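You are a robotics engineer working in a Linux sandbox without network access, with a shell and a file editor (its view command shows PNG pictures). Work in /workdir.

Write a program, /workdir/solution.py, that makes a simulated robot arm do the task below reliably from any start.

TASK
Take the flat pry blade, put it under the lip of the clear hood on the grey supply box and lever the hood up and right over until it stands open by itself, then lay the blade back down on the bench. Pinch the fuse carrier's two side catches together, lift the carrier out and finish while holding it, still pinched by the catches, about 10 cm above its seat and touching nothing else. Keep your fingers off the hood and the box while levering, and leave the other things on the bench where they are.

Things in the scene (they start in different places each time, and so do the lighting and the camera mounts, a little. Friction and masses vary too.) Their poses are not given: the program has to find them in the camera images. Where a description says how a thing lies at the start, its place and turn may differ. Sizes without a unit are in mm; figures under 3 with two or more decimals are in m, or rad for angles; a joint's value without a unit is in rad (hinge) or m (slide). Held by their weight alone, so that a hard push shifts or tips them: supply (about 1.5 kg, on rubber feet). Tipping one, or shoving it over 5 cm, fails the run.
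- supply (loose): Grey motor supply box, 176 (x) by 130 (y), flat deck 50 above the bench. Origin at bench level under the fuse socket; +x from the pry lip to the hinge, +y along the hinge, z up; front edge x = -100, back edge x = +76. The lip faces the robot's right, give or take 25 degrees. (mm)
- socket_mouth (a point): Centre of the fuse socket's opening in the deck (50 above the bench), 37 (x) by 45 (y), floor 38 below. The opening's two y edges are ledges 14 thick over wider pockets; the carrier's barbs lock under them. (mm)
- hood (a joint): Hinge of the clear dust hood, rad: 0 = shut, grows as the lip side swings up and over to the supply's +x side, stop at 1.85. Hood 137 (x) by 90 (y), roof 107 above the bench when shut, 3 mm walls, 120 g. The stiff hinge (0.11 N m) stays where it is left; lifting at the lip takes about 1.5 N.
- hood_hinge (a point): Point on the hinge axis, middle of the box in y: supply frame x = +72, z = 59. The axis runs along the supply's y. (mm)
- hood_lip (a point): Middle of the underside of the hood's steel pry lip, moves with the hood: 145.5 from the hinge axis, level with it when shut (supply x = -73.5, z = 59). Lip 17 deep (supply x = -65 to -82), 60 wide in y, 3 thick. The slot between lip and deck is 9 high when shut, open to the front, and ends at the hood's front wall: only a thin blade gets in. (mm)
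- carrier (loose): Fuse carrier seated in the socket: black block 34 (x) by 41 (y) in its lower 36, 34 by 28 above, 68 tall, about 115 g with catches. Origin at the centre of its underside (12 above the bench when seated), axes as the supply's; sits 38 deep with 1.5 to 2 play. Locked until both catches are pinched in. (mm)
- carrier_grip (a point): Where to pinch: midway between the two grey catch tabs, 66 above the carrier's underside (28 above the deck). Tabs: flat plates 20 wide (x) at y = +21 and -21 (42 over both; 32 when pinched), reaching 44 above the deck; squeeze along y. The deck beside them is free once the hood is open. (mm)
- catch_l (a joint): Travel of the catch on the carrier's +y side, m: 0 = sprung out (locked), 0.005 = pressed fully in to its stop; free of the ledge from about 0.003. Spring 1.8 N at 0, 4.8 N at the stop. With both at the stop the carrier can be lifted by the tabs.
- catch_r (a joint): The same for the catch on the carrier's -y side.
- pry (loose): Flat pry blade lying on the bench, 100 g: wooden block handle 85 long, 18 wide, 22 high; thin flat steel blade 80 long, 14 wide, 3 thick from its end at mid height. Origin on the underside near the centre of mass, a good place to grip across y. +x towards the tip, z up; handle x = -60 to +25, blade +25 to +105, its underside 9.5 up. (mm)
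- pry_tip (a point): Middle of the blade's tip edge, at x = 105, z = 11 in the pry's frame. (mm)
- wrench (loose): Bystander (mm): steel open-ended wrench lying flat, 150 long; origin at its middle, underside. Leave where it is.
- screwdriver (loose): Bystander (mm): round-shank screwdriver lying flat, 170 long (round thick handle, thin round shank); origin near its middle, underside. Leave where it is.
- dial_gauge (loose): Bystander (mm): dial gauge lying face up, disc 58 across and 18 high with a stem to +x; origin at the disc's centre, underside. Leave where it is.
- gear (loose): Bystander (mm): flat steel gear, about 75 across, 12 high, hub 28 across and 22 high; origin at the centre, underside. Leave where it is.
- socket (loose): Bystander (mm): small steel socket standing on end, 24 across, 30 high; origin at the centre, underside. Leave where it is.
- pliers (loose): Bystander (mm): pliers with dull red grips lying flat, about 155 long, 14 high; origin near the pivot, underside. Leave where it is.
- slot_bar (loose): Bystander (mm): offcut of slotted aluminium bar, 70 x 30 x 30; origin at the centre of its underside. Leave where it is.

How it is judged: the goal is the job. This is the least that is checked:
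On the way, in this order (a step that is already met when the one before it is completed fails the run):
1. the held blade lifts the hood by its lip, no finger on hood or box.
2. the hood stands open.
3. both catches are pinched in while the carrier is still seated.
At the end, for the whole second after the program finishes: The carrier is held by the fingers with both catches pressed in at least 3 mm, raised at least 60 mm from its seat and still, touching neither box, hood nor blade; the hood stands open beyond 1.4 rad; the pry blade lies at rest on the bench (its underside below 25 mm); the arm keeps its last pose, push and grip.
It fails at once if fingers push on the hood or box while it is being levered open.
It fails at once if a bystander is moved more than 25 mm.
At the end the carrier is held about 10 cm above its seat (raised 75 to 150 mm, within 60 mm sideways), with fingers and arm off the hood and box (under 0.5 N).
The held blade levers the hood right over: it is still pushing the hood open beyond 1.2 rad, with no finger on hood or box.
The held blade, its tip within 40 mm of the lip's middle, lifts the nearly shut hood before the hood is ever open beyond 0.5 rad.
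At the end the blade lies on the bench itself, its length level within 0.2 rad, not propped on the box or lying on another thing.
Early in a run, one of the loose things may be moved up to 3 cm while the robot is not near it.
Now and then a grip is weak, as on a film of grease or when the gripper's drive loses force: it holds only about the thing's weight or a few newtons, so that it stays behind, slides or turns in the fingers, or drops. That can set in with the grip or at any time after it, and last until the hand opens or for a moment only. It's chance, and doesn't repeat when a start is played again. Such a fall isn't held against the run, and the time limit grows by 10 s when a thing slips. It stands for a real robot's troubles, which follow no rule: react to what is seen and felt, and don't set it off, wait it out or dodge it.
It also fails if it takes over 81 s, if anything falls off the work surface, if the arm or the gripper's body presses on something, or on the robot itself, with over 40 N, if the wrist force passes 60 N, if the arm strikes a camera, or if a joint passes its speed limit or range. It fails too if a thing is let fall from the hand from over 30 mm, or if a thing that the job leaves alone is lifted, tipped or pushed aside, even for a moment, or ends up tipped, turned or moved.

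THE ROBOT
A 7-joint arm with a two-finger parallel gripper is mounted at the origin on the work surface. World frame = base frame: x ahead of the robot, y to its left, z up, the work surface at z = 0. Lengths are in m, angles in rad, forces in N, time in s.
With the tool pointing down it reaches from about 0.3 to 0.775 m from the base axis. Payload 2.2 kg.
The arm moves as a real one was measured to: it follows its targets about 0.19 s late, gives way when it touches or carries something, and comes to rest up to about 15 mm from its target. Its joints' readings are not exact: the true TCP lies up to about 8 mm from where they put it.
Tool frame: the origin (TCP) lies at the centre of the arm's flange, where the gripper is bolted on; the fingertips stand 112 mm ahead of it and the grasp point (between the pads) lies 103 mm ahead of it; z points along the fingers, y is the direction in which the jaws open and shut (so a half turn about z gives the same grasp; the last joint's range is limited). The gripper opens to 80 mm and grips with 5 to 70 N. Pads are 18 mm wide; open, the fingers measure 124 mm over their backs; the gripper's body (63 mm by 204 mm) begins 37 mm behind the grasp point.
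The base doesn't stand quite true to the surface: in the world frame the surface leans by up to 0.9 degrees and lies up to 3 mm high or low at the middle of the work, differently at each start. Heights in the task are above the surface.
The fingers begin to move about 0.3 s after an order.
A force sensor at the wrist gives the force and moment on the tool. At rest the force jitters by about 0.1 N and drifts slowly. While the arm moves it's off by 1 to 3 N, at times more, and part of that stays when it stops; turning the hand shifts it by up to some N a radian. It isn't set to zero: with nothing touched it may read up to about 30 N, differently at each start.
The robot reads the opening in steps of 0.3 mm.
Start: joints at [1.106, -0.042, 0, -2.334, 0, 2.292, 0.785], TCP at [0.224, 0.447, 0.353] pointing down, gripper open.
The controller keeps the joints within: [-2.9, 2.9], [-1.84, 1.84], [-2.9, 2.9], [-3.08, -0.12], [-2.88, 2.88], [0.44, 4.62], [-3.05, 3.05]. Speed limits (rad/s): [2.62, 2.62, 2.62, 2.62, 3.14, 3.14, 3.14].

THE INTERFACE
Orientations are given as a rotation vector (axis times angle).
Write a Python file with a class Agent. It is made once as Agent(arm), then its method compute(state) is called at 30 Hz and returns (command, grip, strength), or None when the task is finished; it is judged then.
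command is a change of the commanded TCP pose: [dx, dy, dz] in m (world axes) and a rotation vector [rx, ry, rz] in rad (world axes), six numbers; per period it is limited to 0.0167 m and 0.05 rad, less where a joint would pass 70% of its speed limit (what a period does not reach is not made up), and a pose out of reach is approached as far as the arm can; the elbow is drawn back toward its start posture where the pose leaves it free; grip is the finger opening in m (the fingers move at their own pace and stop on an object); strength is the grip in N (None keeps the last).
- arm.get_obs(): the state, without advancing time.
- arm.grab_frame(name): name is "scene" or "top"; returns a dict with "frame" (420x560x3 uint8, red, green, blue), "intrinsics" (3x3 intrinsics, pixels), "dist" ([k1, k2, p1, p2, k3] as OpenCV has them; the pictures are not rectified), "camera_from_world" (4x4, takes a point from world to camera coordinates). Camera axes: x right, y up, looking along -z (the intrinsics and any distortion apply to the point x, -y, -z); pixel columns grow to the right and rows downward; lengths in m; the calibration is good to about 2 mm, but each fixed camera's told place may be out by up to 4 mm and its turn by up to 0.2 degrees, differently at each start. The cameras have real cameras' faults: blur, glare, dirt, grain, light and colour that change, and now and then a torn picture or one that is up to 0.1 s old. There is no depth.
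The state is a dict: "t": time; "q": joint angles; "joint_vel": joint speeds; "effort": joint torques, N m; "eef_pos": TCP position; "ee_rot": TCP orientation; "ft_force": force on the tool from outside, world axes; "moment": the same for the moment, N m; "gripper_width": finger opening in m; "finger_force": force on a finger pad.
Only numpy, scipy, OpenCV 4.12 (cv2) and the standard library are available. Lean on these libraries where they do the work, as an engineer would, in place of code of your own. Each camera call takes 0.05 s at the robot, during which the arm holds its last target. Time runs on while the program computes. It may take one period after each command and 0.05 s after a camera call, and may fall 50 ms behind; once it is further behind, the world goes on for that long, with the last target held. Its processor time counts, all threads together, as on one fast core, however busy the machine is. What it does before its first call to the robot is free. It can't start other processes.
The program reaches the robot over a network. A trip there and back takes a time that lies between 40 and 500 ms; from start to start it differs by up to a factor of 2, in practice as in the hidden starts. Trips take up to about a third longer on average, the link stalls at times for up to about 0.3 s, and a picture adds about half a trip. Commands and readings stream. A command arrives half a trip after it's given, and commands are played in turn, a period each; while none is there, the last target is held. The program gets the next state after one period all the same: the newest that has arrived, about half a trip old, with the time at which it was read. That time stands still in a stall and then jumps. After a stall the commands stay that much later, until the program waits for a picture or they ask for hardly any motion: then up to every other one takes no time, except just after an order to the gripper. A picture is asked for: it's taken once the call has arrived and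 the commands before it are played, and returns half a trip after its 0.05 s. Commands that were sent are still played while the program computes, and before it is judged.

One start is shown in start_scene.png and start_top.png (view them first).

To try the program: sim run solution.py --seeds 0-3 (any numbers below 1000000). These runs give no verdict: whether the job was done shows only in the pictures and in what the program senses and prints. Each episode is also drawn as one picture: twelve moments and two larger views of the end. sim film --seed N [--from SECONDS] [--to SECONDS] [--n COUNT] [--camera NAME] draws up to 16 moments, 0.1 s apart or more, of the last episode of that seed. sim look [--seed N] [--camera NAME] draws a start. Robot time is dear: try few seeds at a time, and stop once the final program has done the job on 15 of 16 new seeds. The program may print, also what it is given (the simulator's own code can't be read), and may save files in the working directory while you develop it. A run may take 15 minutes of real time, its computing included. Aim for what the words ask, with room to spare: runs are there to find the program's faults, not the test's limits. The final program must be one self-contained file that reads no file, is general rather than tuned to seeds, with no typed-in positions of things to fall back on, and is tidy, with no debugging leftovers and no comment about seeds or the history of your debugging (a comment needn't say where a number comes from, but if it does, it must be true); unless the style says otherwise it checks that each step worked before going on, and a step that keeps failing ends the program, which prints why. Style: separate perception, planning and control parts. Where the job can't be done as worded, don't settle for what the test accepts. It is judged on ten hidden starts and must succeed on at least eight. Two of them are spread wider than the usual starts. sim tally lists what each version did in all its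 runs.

View /workdir/start_scene.png

View /workdir/start_top.png

```bash
cd /workdir; ls -la; sim --help; sim run --help; sim look --help; sim film --help; nproc; python3 -V
```

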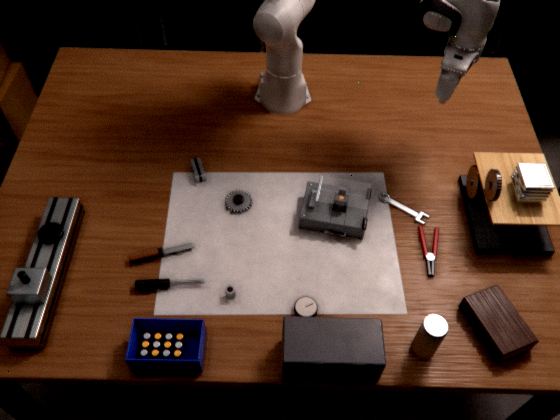

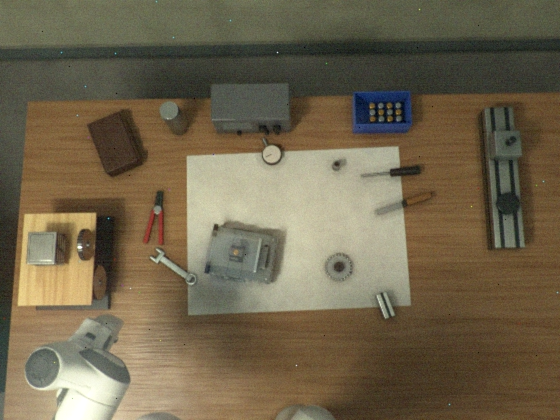

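```text
total 716
drwxr-xr-x  3 agent agent   4096 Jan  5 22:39 .
drwxr-xr-x 23 root  root    4096 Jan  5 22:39 ..
drwxr-xr-x  2 agent agent   4096 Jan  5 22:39 pics
-rw-r--r--  1 agent agent 315992 Jan  1  1970 start_scene.png
-rw-r--r--  1 agent agent 398177 Jan  1  1970 start_top.png
usage: sim [-h] {run,look,film,tally} ...

positional arguments:
  {run,look,film,tally}

options:
  -h, --help            show this help message and exit
usage: sim run [-h] [--seeds SEEDS] [--film] program

positional arguments:
  program

options:
  -h, --help     show this help message and exit
  --seeds SEEDS
  --film
usage: sim look [-h] [--seed SEED] [--camera CAMERA]

options:
  -h, --help       show this help message and exit
  --seed SEED
  --camera CAMERA
usage: sim film [-h] [--seed SEED] [--from START] [--to STOP] [--n N]
                [--camera CAMERA]

options:
  -h, --help       show this help message and exit
  --seed SEED
  --from START
  --to STOP
  --n N
  --camera CAMERA
4
Python 3.13.15
```

```bash
cd /workdir; mkdir -p data; cat > grab.py <<'E'
import numpy as np, pickle, time, os
class Agent:
    def __init__(s, arm): s.arm=arm
    def compute(s, st):
        out={'st':st,'scene':[],'top':[]}
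        for i in range(3):
            for n in ('scene','top'):
                out[n].append(s.arm.grab_frame(n)); print(n, s.arm.get_obs()['t'])
        k=len([f for f in os.listdir('data') if f.startswith('s')])
        pickle.dump(out,open('data/s%d_%d.pkl'%(k,os.getpid()),'wb'))
        print(st)
        for n in ('scene','top'): print({k:v for k,v in out[n][0].items() if k!='frame'})
        return None
E
time sim run grab.py --seeds 0; ls data pics; time sim look --seed 1; sim tally
```

```text
seed 0: ran (2.57 s)
  peaks (forces smoothed over 0.04 s; joint_speed as a share of its limit): {'wrist_N': 0.02, 'joint_speed': 0.0}
  printed:
    scene 0.15
    top 0.375
    scene 0.5667
    top 0.825
    scene 1.0167
    top 1.2167
    {'t': 0.0, 'q': array([ 1.10587312e+00, -4.08593014e-02,  1.51753630e-04, -2.33652413e+00,
           -1.58172513e-07,  2.29231939e+00,  7.85450861e-01]), 'joint_vel': array([-0.00320612, -0.00156424, -0.00281418, -0.00042206,  0.00138907,
            0.00497268,  0.00037808]), 'effort': array([ -0.16002705, -27.23609099,  -0.12991744,  21.05278354,
             0.46166672,   2.36358384,   0.11174062]), 'eef_pos': array([0.22380557, 0.44635645, 0.3519646 ]), 'ee_rot': array([ 2.67186781,  1.64913156, -0.00446394]), 'ft_force': array([  5.93309722,  11.44879701, -19.17962944]), 'moment': array([ 0.26865125, -0.35059009, -0.12804915]), 'finger_force': 0.0, 'gripper_width': 0.080431}
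    {'intrinsics': array([[533.75  ,   0.    , 279.5875],
           [  0.    , 533.75  , 219.65  ],
           [  0.    ,   0.    ,   1.    ]]), 'dist': array([0.0198, 0.    , 0.    , 0.    , 0.    ]), 'camera_from_world': array([[ 0.00547459,  0.99990369,  0.01275294, -0.00280394],
           [-0.81632462, -0.00289716,  0.57758612,  0.39666226],
           [ 0.57756744, -0.01357259,  0.81623014, -1.76192456],
           [ 0.        ,  0.        ,  0.        ,  1.        ]])}
    {'intrinsics': array([[529.43333333,   0.        , 294.2       ],
           [  0.        , 529.43333333, 221.98333333],
           [  0.        ,   0.        ,   1.        ]]), 'dist': array([-0.0024,  0.    ,  0.    ,  0.    ,  0.    ]), 'camera_from_world': array([[-0.00587492, -0.99995709, -0.0071626 , -0.0138089 ],
           [ 0.98288821, -0.00709309,  0.18406643, -0.55399382],
           [-0.18410934, -0.00595866,  0.98288771, -1.3862294 ],
           [ 0.        ,  0.        ,  0.        ,  1.        ]])}
1 run
data:
s0_877.pkl

pics:
picture: /workdir/pics/look_1.png
version 1, grab.py: 1 runs, on seeds 0; peak wrist force 0 N, highest fall 0 mm, largest shift of a thing to be left alone 0 mm
The program as it stands hasn't run.

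real	0m6.603s
user	0m0.032s
sys	0m0.008s

real	0m2.955s
user	0m0.029s
sys	0m0.007s
```

View /workdir/pics/look_1.png

```bash
cd /workdir; python3 -c "
import cv2
a=cv2.imread('start_scene.png')[160:250,280:400];b=cv2.imread('start_top.png')[208:298,185:305]
c=cv2.imread('start_scene.png')[220:310,110:230];d=cv2.imread('start_top.png')[150:240,340:460]
import numpy as np
cv2.imwrite('pics/z.png',cv2.resize(np.vstack([np.hstack([a,b]),np.hstack([c,d])]),None,fx=6,fy=6,interpolation=cv2.INTER_CUBIC))
print(cv2.imread('pics/look_1.png').shape)"; sim look --seed 1 --camera top;sim look --seed 1 --camera xx; ls pics
```

View /workdir/pics/z.png

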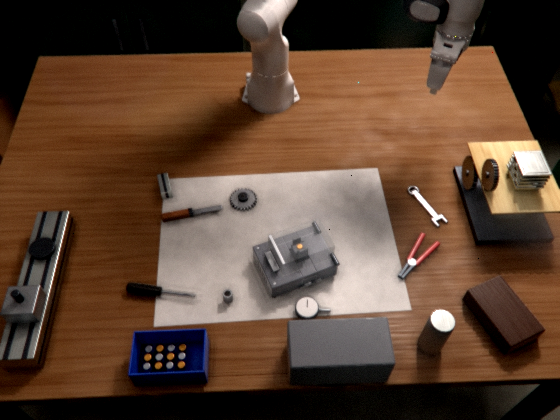

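```text
(420, 560, 3)
picture: /workdir/pics/look_2.png
look_1.png
look_2.png
z.png
refused: cameras: scene, top
```

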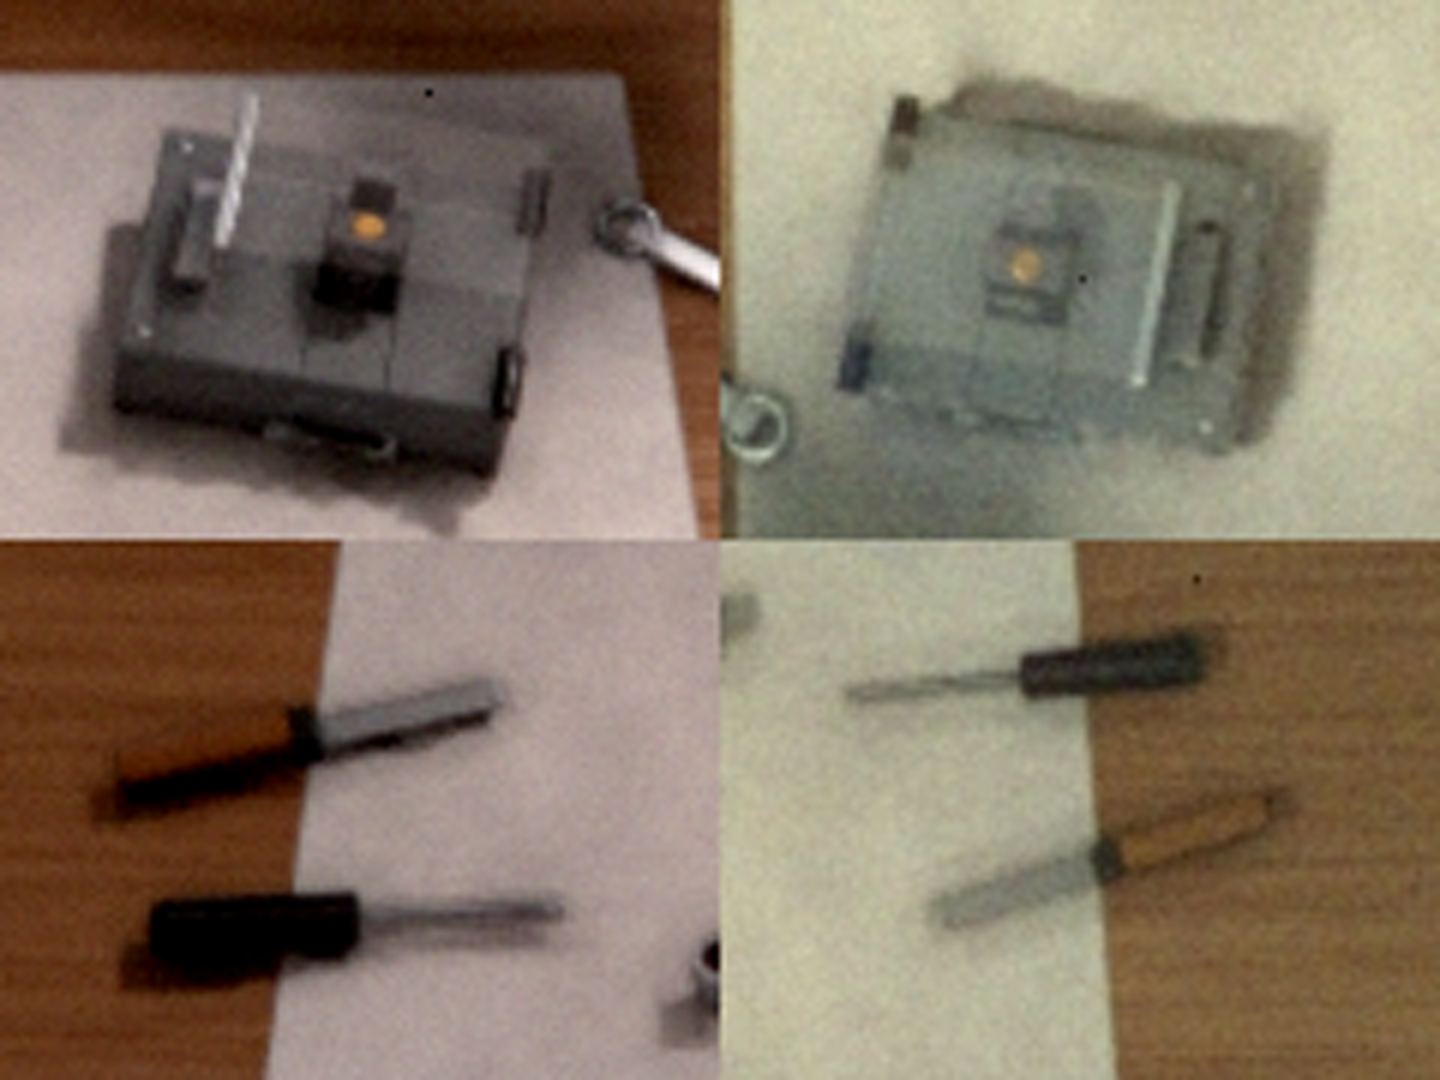

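```bash
cd /workdir; cat > grab.py <<'E'
import numpy as np, pickle, time, os
class Agent:
    def __init__(s, arm): s.arm=arm
    def compute(s, st):
        out={'st':st,'scene':[],'top':[]}
        for i in range(3):
            for n in ('scene','top'):
                out[n].append(s.arm.grab_frame(n))
        pickle.dump(out,open('data/last.pkl','wb'))
        print(s.arm.get_obs()['t'])
        return None
E
mv data/s0_*.pkl data/s0.pkl
for i in $(seq 1 23); do sim run grab.py --seeds $i | sed -n '1p;4p' | tr '\n' ' '; echo; mv data/last.pkl data/s$i.pkl; done
python3 -c "
import cv2,pickle,numpy as np
D=[pickle.load(open(f'data/s{i}.pkl','rb')) for i in range(24)]
for n,sl in (('top',np.s_[100:350,110:490]),('scene',np.s_[120:370,80:460])):
  im=[d[n][0]['frame'][sl][...,::-1] for d in D]
  cv2.imwrite(f'pics/all_{n}.png',np.vstack([np.hstack(im[i:i+4]) for i in range(0,24,4)]))
"
```

View /workdir/pics/all_top.png

View /workdir/pics/all_scene.png

```text
seed 1: ran (2.18 s)     0.85 
seed 2: ran (2.68 s)     1.3167 
seed 3: ran (2.23 s)     0.8833 
seed 4: ran (2.56 s)     1.2 
seed 5: ran (2.57 s)     1.225 
seed 6: ran (2.67 s)     1.325 
seed 7: ran (2.38 s)     1.0333 
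seed 8: ran (2.48 s)     1.1167 
seed 9: ran (2.13 s)     0.8083 
seed 10: ran (2.68 s)     1.325 
seed 11: ran (2.3 s)     0.9667 
seed 12: ran (2.23 s)     0.9 
seed 13: ran (2.16 s)     0.8333 
seed 14: ran (2.19 s)     0.8667 
seed 15: ran (2.23 s)     0.8917 
seed 16: ran (2.18 s)     0.8333 
seed 17: ran (2.56 s)     1.2167 
seed 18: ran (2.24 s)     0.9083 
seed 19: ran (2.31 s)     0.9833 
seed 20: ran (2.12 s)     0.7917 
seed 21: ran (2.54 s)     1.2 
seed 22: ran (2.16 s)     0.825 
seed 23: ran (2.18 s)     0.85
```

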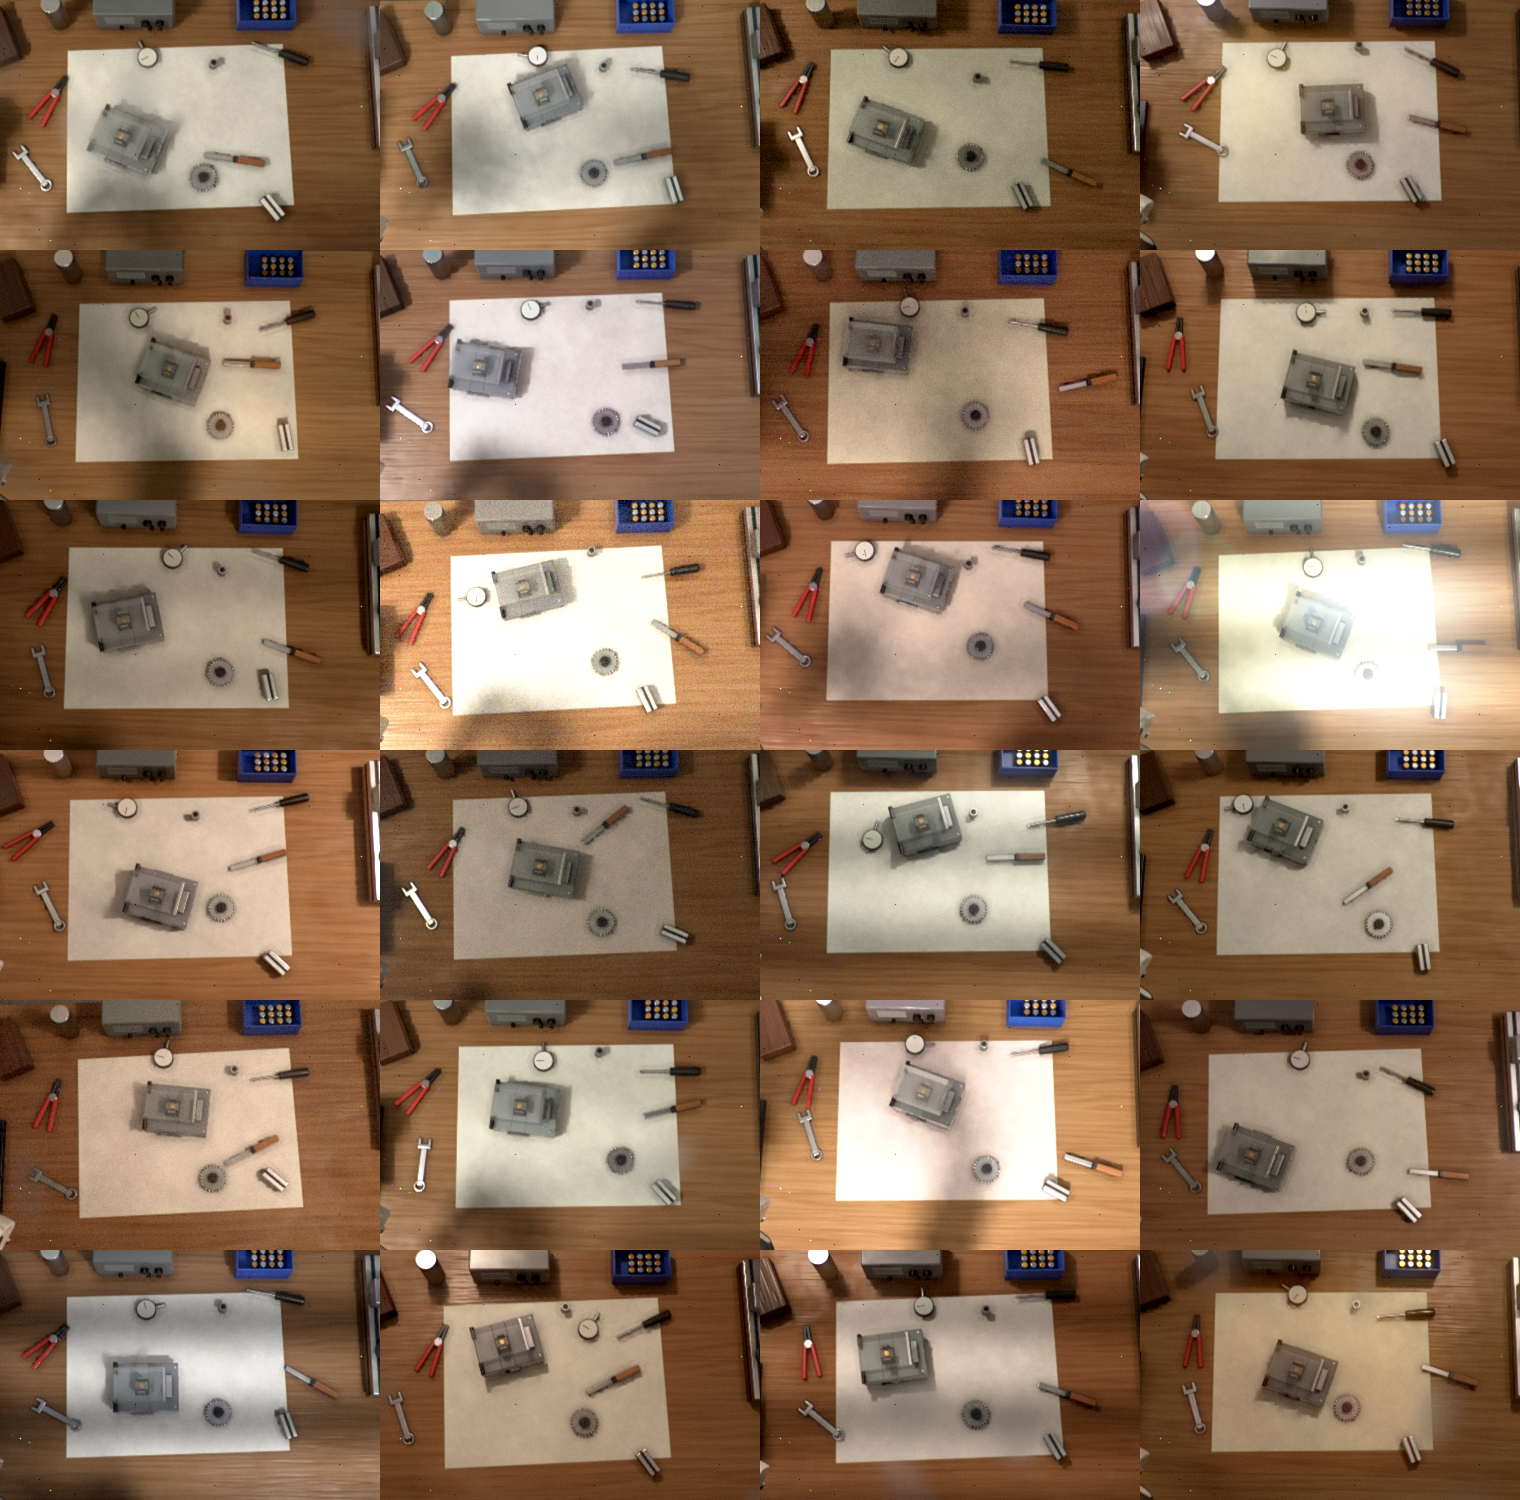

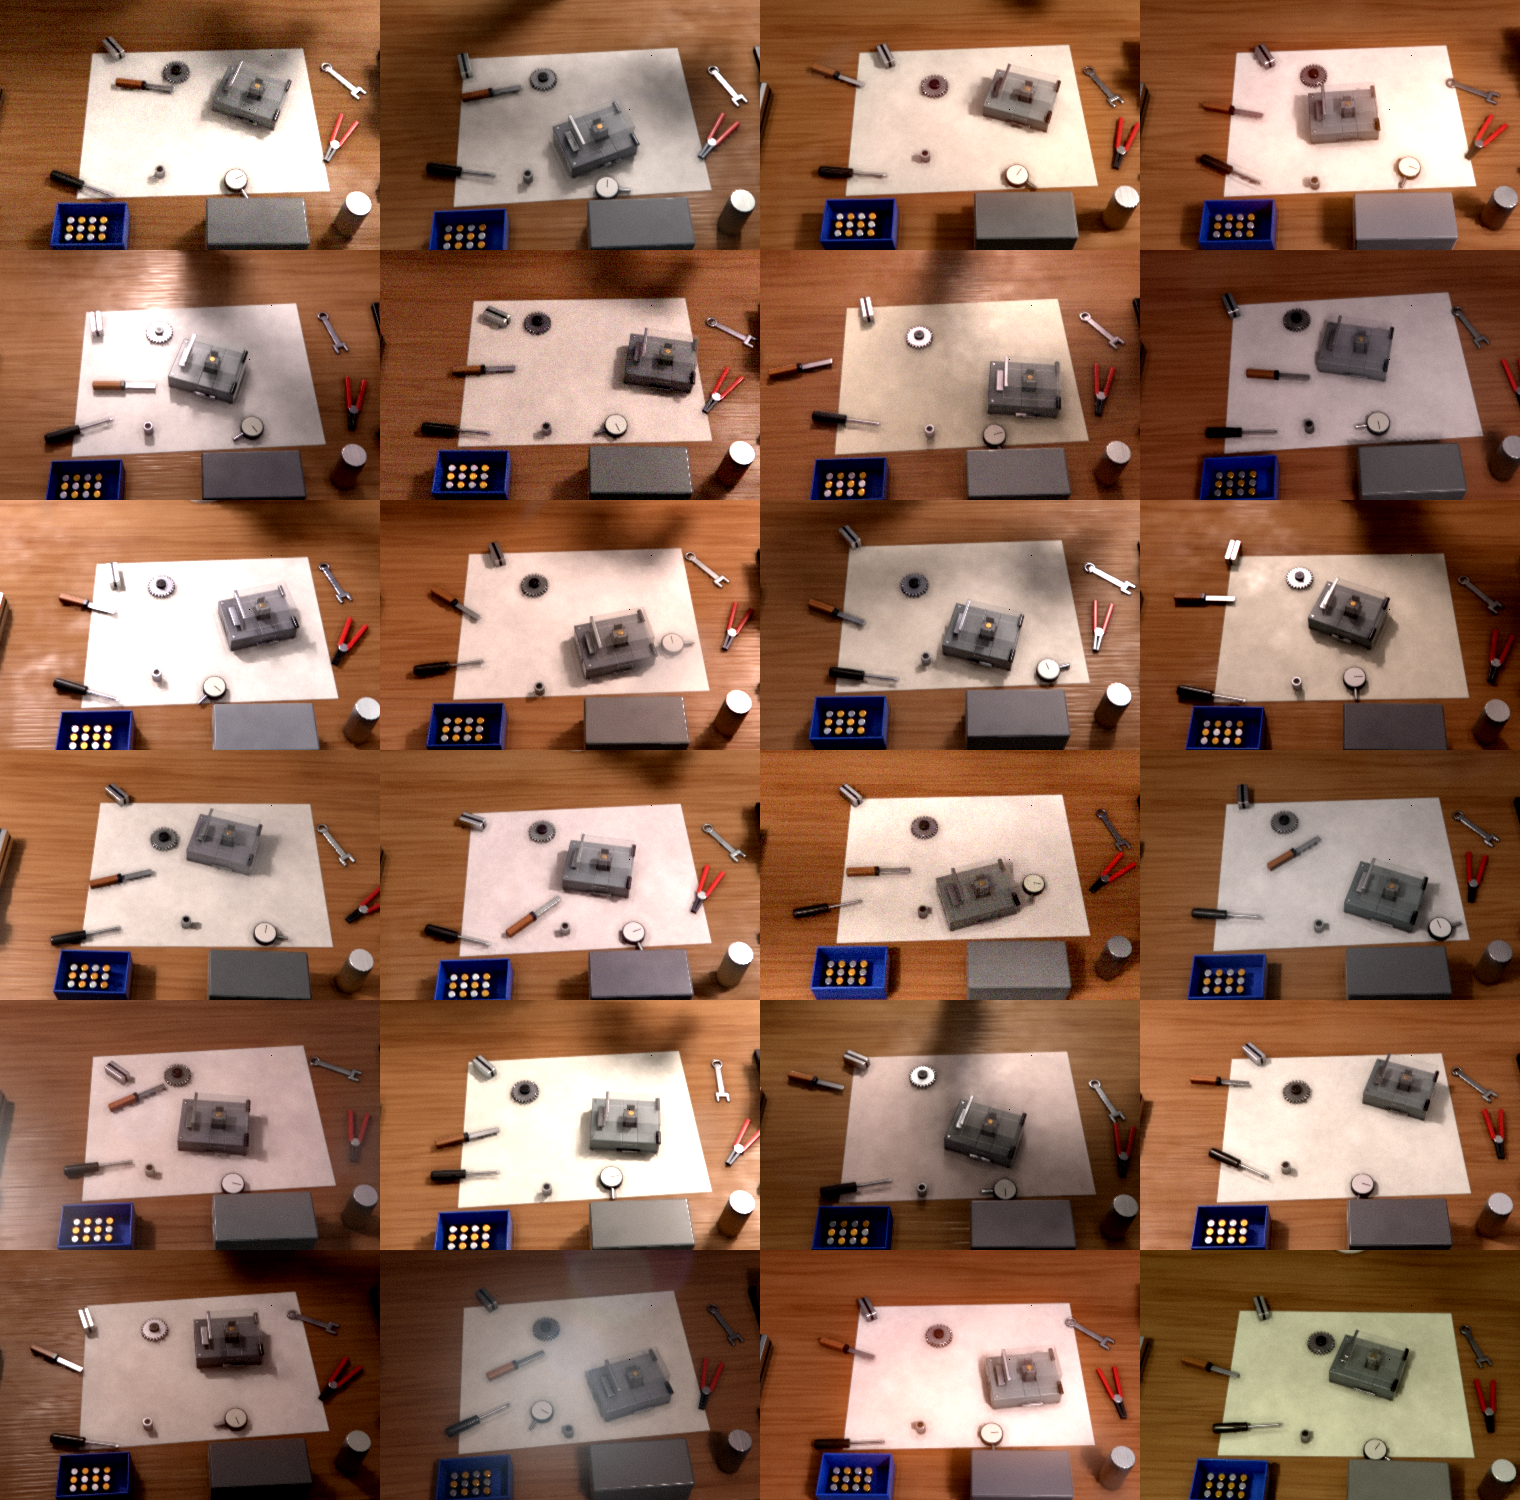

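```bash
cd /workdir; cat > proto.py <<'E'
import cv2,pickle,numpy as np,time
from scipy.optimize import minimize
from scipy.ndimage import map_coordinates
class View:
    def __init__(s,fr):
        f=fr[0];K=f['intrinsics'];T=f['camera_from_world']
        im=np.median([g['frame'] for g in fr],0).astype(np.float32)
        s.im=cv2.undistort(im,K,f['dist']); s.P=K@np.diag([1,-1,-1])@T[:3]; s.c=-T[:3,:3].T@T[:3,3]
    def proj(s,p):
        h=p@s.P[:,:3].T+s.P[:,3]; return h[...,:2]/h[...,2:]
    def ortho(s,o,u,v,size):
        H=s.P@np.array([[*u,0],[*v,0],[*o,1]]).T
        return cv2.warpPerspective(s.im,H,size,flags=cv2.INTER_CUBIC|cv2.WARP_INVERSE_MAP)
def load(i):
    d=pickle.load(open(f'data/s{i}.pkl','rb'));return [View(d['top']),View(d['scene'])]
def tensor(im):
    L=cv2.GaussianBlur(np.log(np.maximum(im,0)+15),(0,0),.8)
    gx=cv2.Sobel(L,-1,1,0)/8;gy=cv2.Sobel(L,-1,0,1)/8
    a=(gx*gx).sum(2);b=(gy*gy).sum(2);c=(gx*gy).sum(2);n=a+b+.04**2
    return np.dstack([(a-b)/n,2*c/n])
def rect(x0,x1,y0,y1): return [((x0,y0),(x1,y0)),((x1,y0),(x1,y1)),((x1,y1),(x0,y1)),((x0,y1),(x0,y0))]
def search(v,segs,z,R,org,size,res=.002,w=None):
    o=v.ortho((*org,z),(res,0,0),(0,res,0),size);T=tensor(o);best=(-1,)
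    for a in np.radians(np.arange(45,136,1.5)):
        t=np.zeros((2*R+1,2*R+1,2),np.float32);M=np.array([[np.cos(a),-np.sin(a)],[np.sin(a),np.cos(a)]])
        for p,q in segs:
            p=M@p/1000/res+R;q=M@q/1000/res+R;d=np.arctan2(*(q-p)[::-1])+np.pi/2
            m=np.zeros(t.shape[:2],np.uint8);cv2.line(m,np.int32(p*16),np.int32(q*16),255,1,cv2.LINE_AA,4)
            t+=m[...,None]/255*np.float32([np.cos(2*d),np.sin(2*d)])
        r=sum(cv2.filter2D(T[...,k],-1,t[...,k]) for k in (0,1))
        if w:
            b=cv2.blur(o,(5,5));warm=np.float32(b[...,0]>1.3*b[...,2]+15);r*=np.roll(warm,np.int32(M[::-1,0]*.025/res),(0,1))
        _,m,_,l=cv2.minMaxLoc(r)
        if m>best[0]:best=(m,org[0]+l[0]*res,org[1]+l[1]*res,a)
    return best
def crop(v,b,z,hx,hy,res=.0005):
    _,x,y,a=b;u=np.array([np.cos(a),np.sin(a),0]);w=np.array([np.sin(a),-np.cos(a),0])
    return v.ortho(np.array([x,y,z])-u*hx-w*hy,u*res,w*res,(int(2*hx/res),int(2*hy/res)))
if __name__=='__main__':
    B=[];P=[];res=[]
    for i in range(24):
        V=load(i)
        b=[search(v,rect(-100,76,-65,65),.05,65,(.3,-.15),(220,240)) for v in V]
        p=[search(v,rect(-60,25,-9,9)+rect(25,105,-7,7),.016,56,(.25,-.45),(250,260),w=1) for v in V]
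        print(i,np.round(b[0],3),np.round(np.subtract(*b),3),np.round(p[0],3),np.round(np.subtract(*p),3));res.append((b,p))
        B.append([crop(v,k,.05,.13,.1) for v,k in zip(V,b)]);P.append([crop(v,k,.016,.13,.03) for v,k in zip(V,p)])
    print([v.c for v in V]);pickle.dump(res,open('data/proto.pkl','wb'))
    im=np.vstack([np.hstack(np.median(B,0)),np.hstack(np.median(P,0))])
    cv2.imwrite('pics/z.png',cv2.resize(im[...,::-1]*1.3,None,fx=1.5,fy=1.5))
    im=np.vstack([np.hstack(P[i]+P[i+1]) for i in range(0,24,2)])
    cv2.imwrite('pics/z2.png',cv2.resize(im[...,::-1],None,fx=.75,fy=.75))
E
python3 proto.py
```

View /workdir/pics/z.png

View /workdir/pics/z2.png

```text
0 [196.899   0.382   0.22    1.597] [-13.927  -0.114   0.07    0.419] [ 1.85782e+02  4.54000e-01 -1.74000e-01  1.46600e+00] [9.084e+00 1.400e-02 4.000e-03 1.050e-01]
1 [2.37435e+02 6.22000e-01 5.80000e-02 1.88500e+00] [-14.932  -0.016   0.018  -0.026] [176.655   0.46   -0.24    1.78 ] [-9.572 -0.01   0.012  0.026]
2 [2.50897e+02 5.40000e-01 1.62000e-01 1.25700e+00] [-6.4338e+01  8.0000e-03  2.0000e-03  0.0000e+00] [177.198   0.42   -0.386   1.178] [-2.708 -0.008  0.012  0.026]
3 [286.44    0.576   0.      1.649] [-3.0752e+01 -2.0000e-03 -4.0000e-03  0.0000e+00] [176.804   0.716  -0.316   1.204] [ 9.352e+00  1.640e-01  8.000e-03 -2.360e-01]
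4 [2.19709e+02 5.54000e-01 4.60000e-02 1.23000e+00] [-1.3632e+01 -4.0000e-03 -2.0000e-03  0.0000e+00] [196.014   0.72   -0.314   1.833] [-11.487   0.118  -0.106   0.34 ]
5 [2.33087e+02 5.52000e-01 2.18000e-01 1.41400e+00] [-7.3234e+01 -6.0000e-03  6.0000e-03  0.0000e+00] [196.645   0.572  -0.28    1.649] [ 1.0138e+01 -2.0000e-02  2.0000e-03  0.0000e+00]
6 [2.75147e+02 6.36000e-01 1.78000e-01 1.46600e+00] [-18.651   0.      0.      0.   ] [148.346   0.69   -0.306   1.309] [-1.1272e+01 -3.2000e-02 -2.0000e-03 -1.5700e-01]
7 [3.17714e+02 5.26000e-01 3.60000e-02 1.36100e+00] [ 4.2972e+01  2.0000e-03 -2.0000e-03  0.0000e+00] [196.586   0.578  -0.202   1.414] [0.96  0.002 0.    0.   ]
8 [2.8019e+02 5.4200e-01 1.4200e-01 1.8060e+00] [-2.901 -0.018  0.01   0.026] [ 1.6253e+02  3.1000e-01 -5.6000e-02  1.5710e+00] [-0.517 -0.196  0.278  0.288]
9 [2.21391e+02 6.58000e-01 1.00000e-01 1.80600e+00] [-8.4783e+01  4.0000e-03 -4.0000e-03  2.6000e-02] [156.696   0.506  -0.346   0.995] [-8.916e+00 -1.960e-01 -4.000e-03 -6.280e-01]
10 [2.45396e+02 6.52000e-01 7.20000e-02 1.30900e+00] [-6.6705e+01 -6.0000e-03 -2.0000e-03  2.6000e-02] [168.425   0.556  -0.344   1.204] [-6.688e+00 -6.000e-03 -6.000e-03  5.200e-02]
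11 [192.175   0.372   0.216   1.597] [-114.333   -0.178    0.184    0.419] [9.2321e+01 3.0200e-01 6.8000e-02 1.5180e+00] [-8.7513e+01 -1.8000e-01  4.6200e-01  2.6000e-02]
12 [3.01377e+02 4.88000e-01 6.20000e-02 1.30900e+00] [ 1.249 -0.008  0.002  0.   ] [173.036   0.602  -0.242   1.833] [-1.0835e+01 -2.0000e-03  4.0000e-03  0.0000e+00]
13 [2.56195e+02 5.62000e-01 6.40000e-02 1.36100e+00] [-6.6858e+01  2.0000e-03  4.0000e-03 -2.6000e-02] [ 1.63748e+02  7.02000e-01 -1.38000e-01  2.19900e+00] [1.0723e+01 2.0000e-03 2.0000e-03 0.0000e+00]
14 [2.45106e+02 6.64000e-01 5.20000e-02 1.80600e+00] [-14.088   0.364   0.124   0.236] [190.161   0.586  -0.236   1.597] [ 2.096e+00 -2.000e-03  0.000e+00 -2.600e-02]
15 [2.31292e+02 6.58000e-01 1.24000e-01 1.25700e+00] [-6.6936e+01 -8.0000e-03 -4.0000e-03  5.2000e-02] [ 1.82439e+02  5.20000e-01 -1.30000e-01  2.19900e+00] [ 8.947e+00 -6.000e-03  2.000e-03  2.600e-02]
16 [2.86533e+02 6.04000e-01 3.40000e-02 1.46600e+00] [-3.4752e+01 -4.0000e-03 -8.0000e-03  2.6000e-02] [166.835   0.698  -0.298   1.649] [-8.329  0.2   -0.1   -0.314]
17 [2.2731e+02 5.7600e-01 1.3600e-01 1.4920e+00] [-7.0481e+01 -1.2000e-02  8.0000e-03  2.6000e-02] [186.308   0.592  -0.308   1.806] [-1.0979e+01 -2.8000e-02  6.0000e-03 -2.6000e-02]
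18 [2.63056e+02 6.14000e-01 6.60000e-02 1.23000e+00] [-19.626   0.      0.      0.   ] [178.159   0.418  -0.428   1.283] [-1.695 -0.004 -0.004  0.052]
19 [2.70144e+02 4.72000e-01 1.82000e-01 1.23000e+00] [-5.2421e+01  8.0000e-03  4.0000e-03  0.0000e+00] [189.374   0.422  -0.356   1.466] [ 2.3592e+01 -6.0000e-03  2.0000e-03 -1.0500e-01]
20 [2.74696e+02 4.90000e-01 9.20000e-02 1.59700e+00] [-4.6783e+01 -1.4000e-02  0.0000e+00  2.6000e-02] [168.228   0.51   -0.408   1.073] [-2.1267e+01  2.0000e-03 -4.0000e-03  2.6000e-02]
21 [2.93193e+02 6.48000e-01 1.48000e-01 1.83300e+00] [5.424e+01 2.000e-03 1.800e-02 0.000e+00] [ 1.80812e+02  5.60000e-01 -1.76000e-01  1.96300e+00] [ 5.74   0.008  0.006 -0.026]
22 [3.12846e+02 5.96000e-01 1.60000e-01 1.70200e+00] [ 5.6542e+01  0.0000e+00 -2.0000e-03  0.0000e+00] [177.52    0.484  -0.354   1.204] [ 6.677e+00  4.000e-03 -6.000e-03  2.600e-02]
23 [2.74391e+02 5.36000e-01 6.80000e-02 1.25700e+00] [-3.0517e+01  2.0000e-03 -6.0000e-03  0.0000e+00] [194.952   0.708  -0.266   1.649] [ 3.8223e+01 -1.4000e-02  8.2000e-02  2.6000e-02]
[array([0.28792388, 0.01314297, 1.49815252]), array([1.34246934, 0.00245147, 1.19094437])]
[ WARN:0@69.256] global loadsave.cpp:1063 imwrite_ Unsupported depth image for selected encoder is fallbacked to CV_8U.
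```

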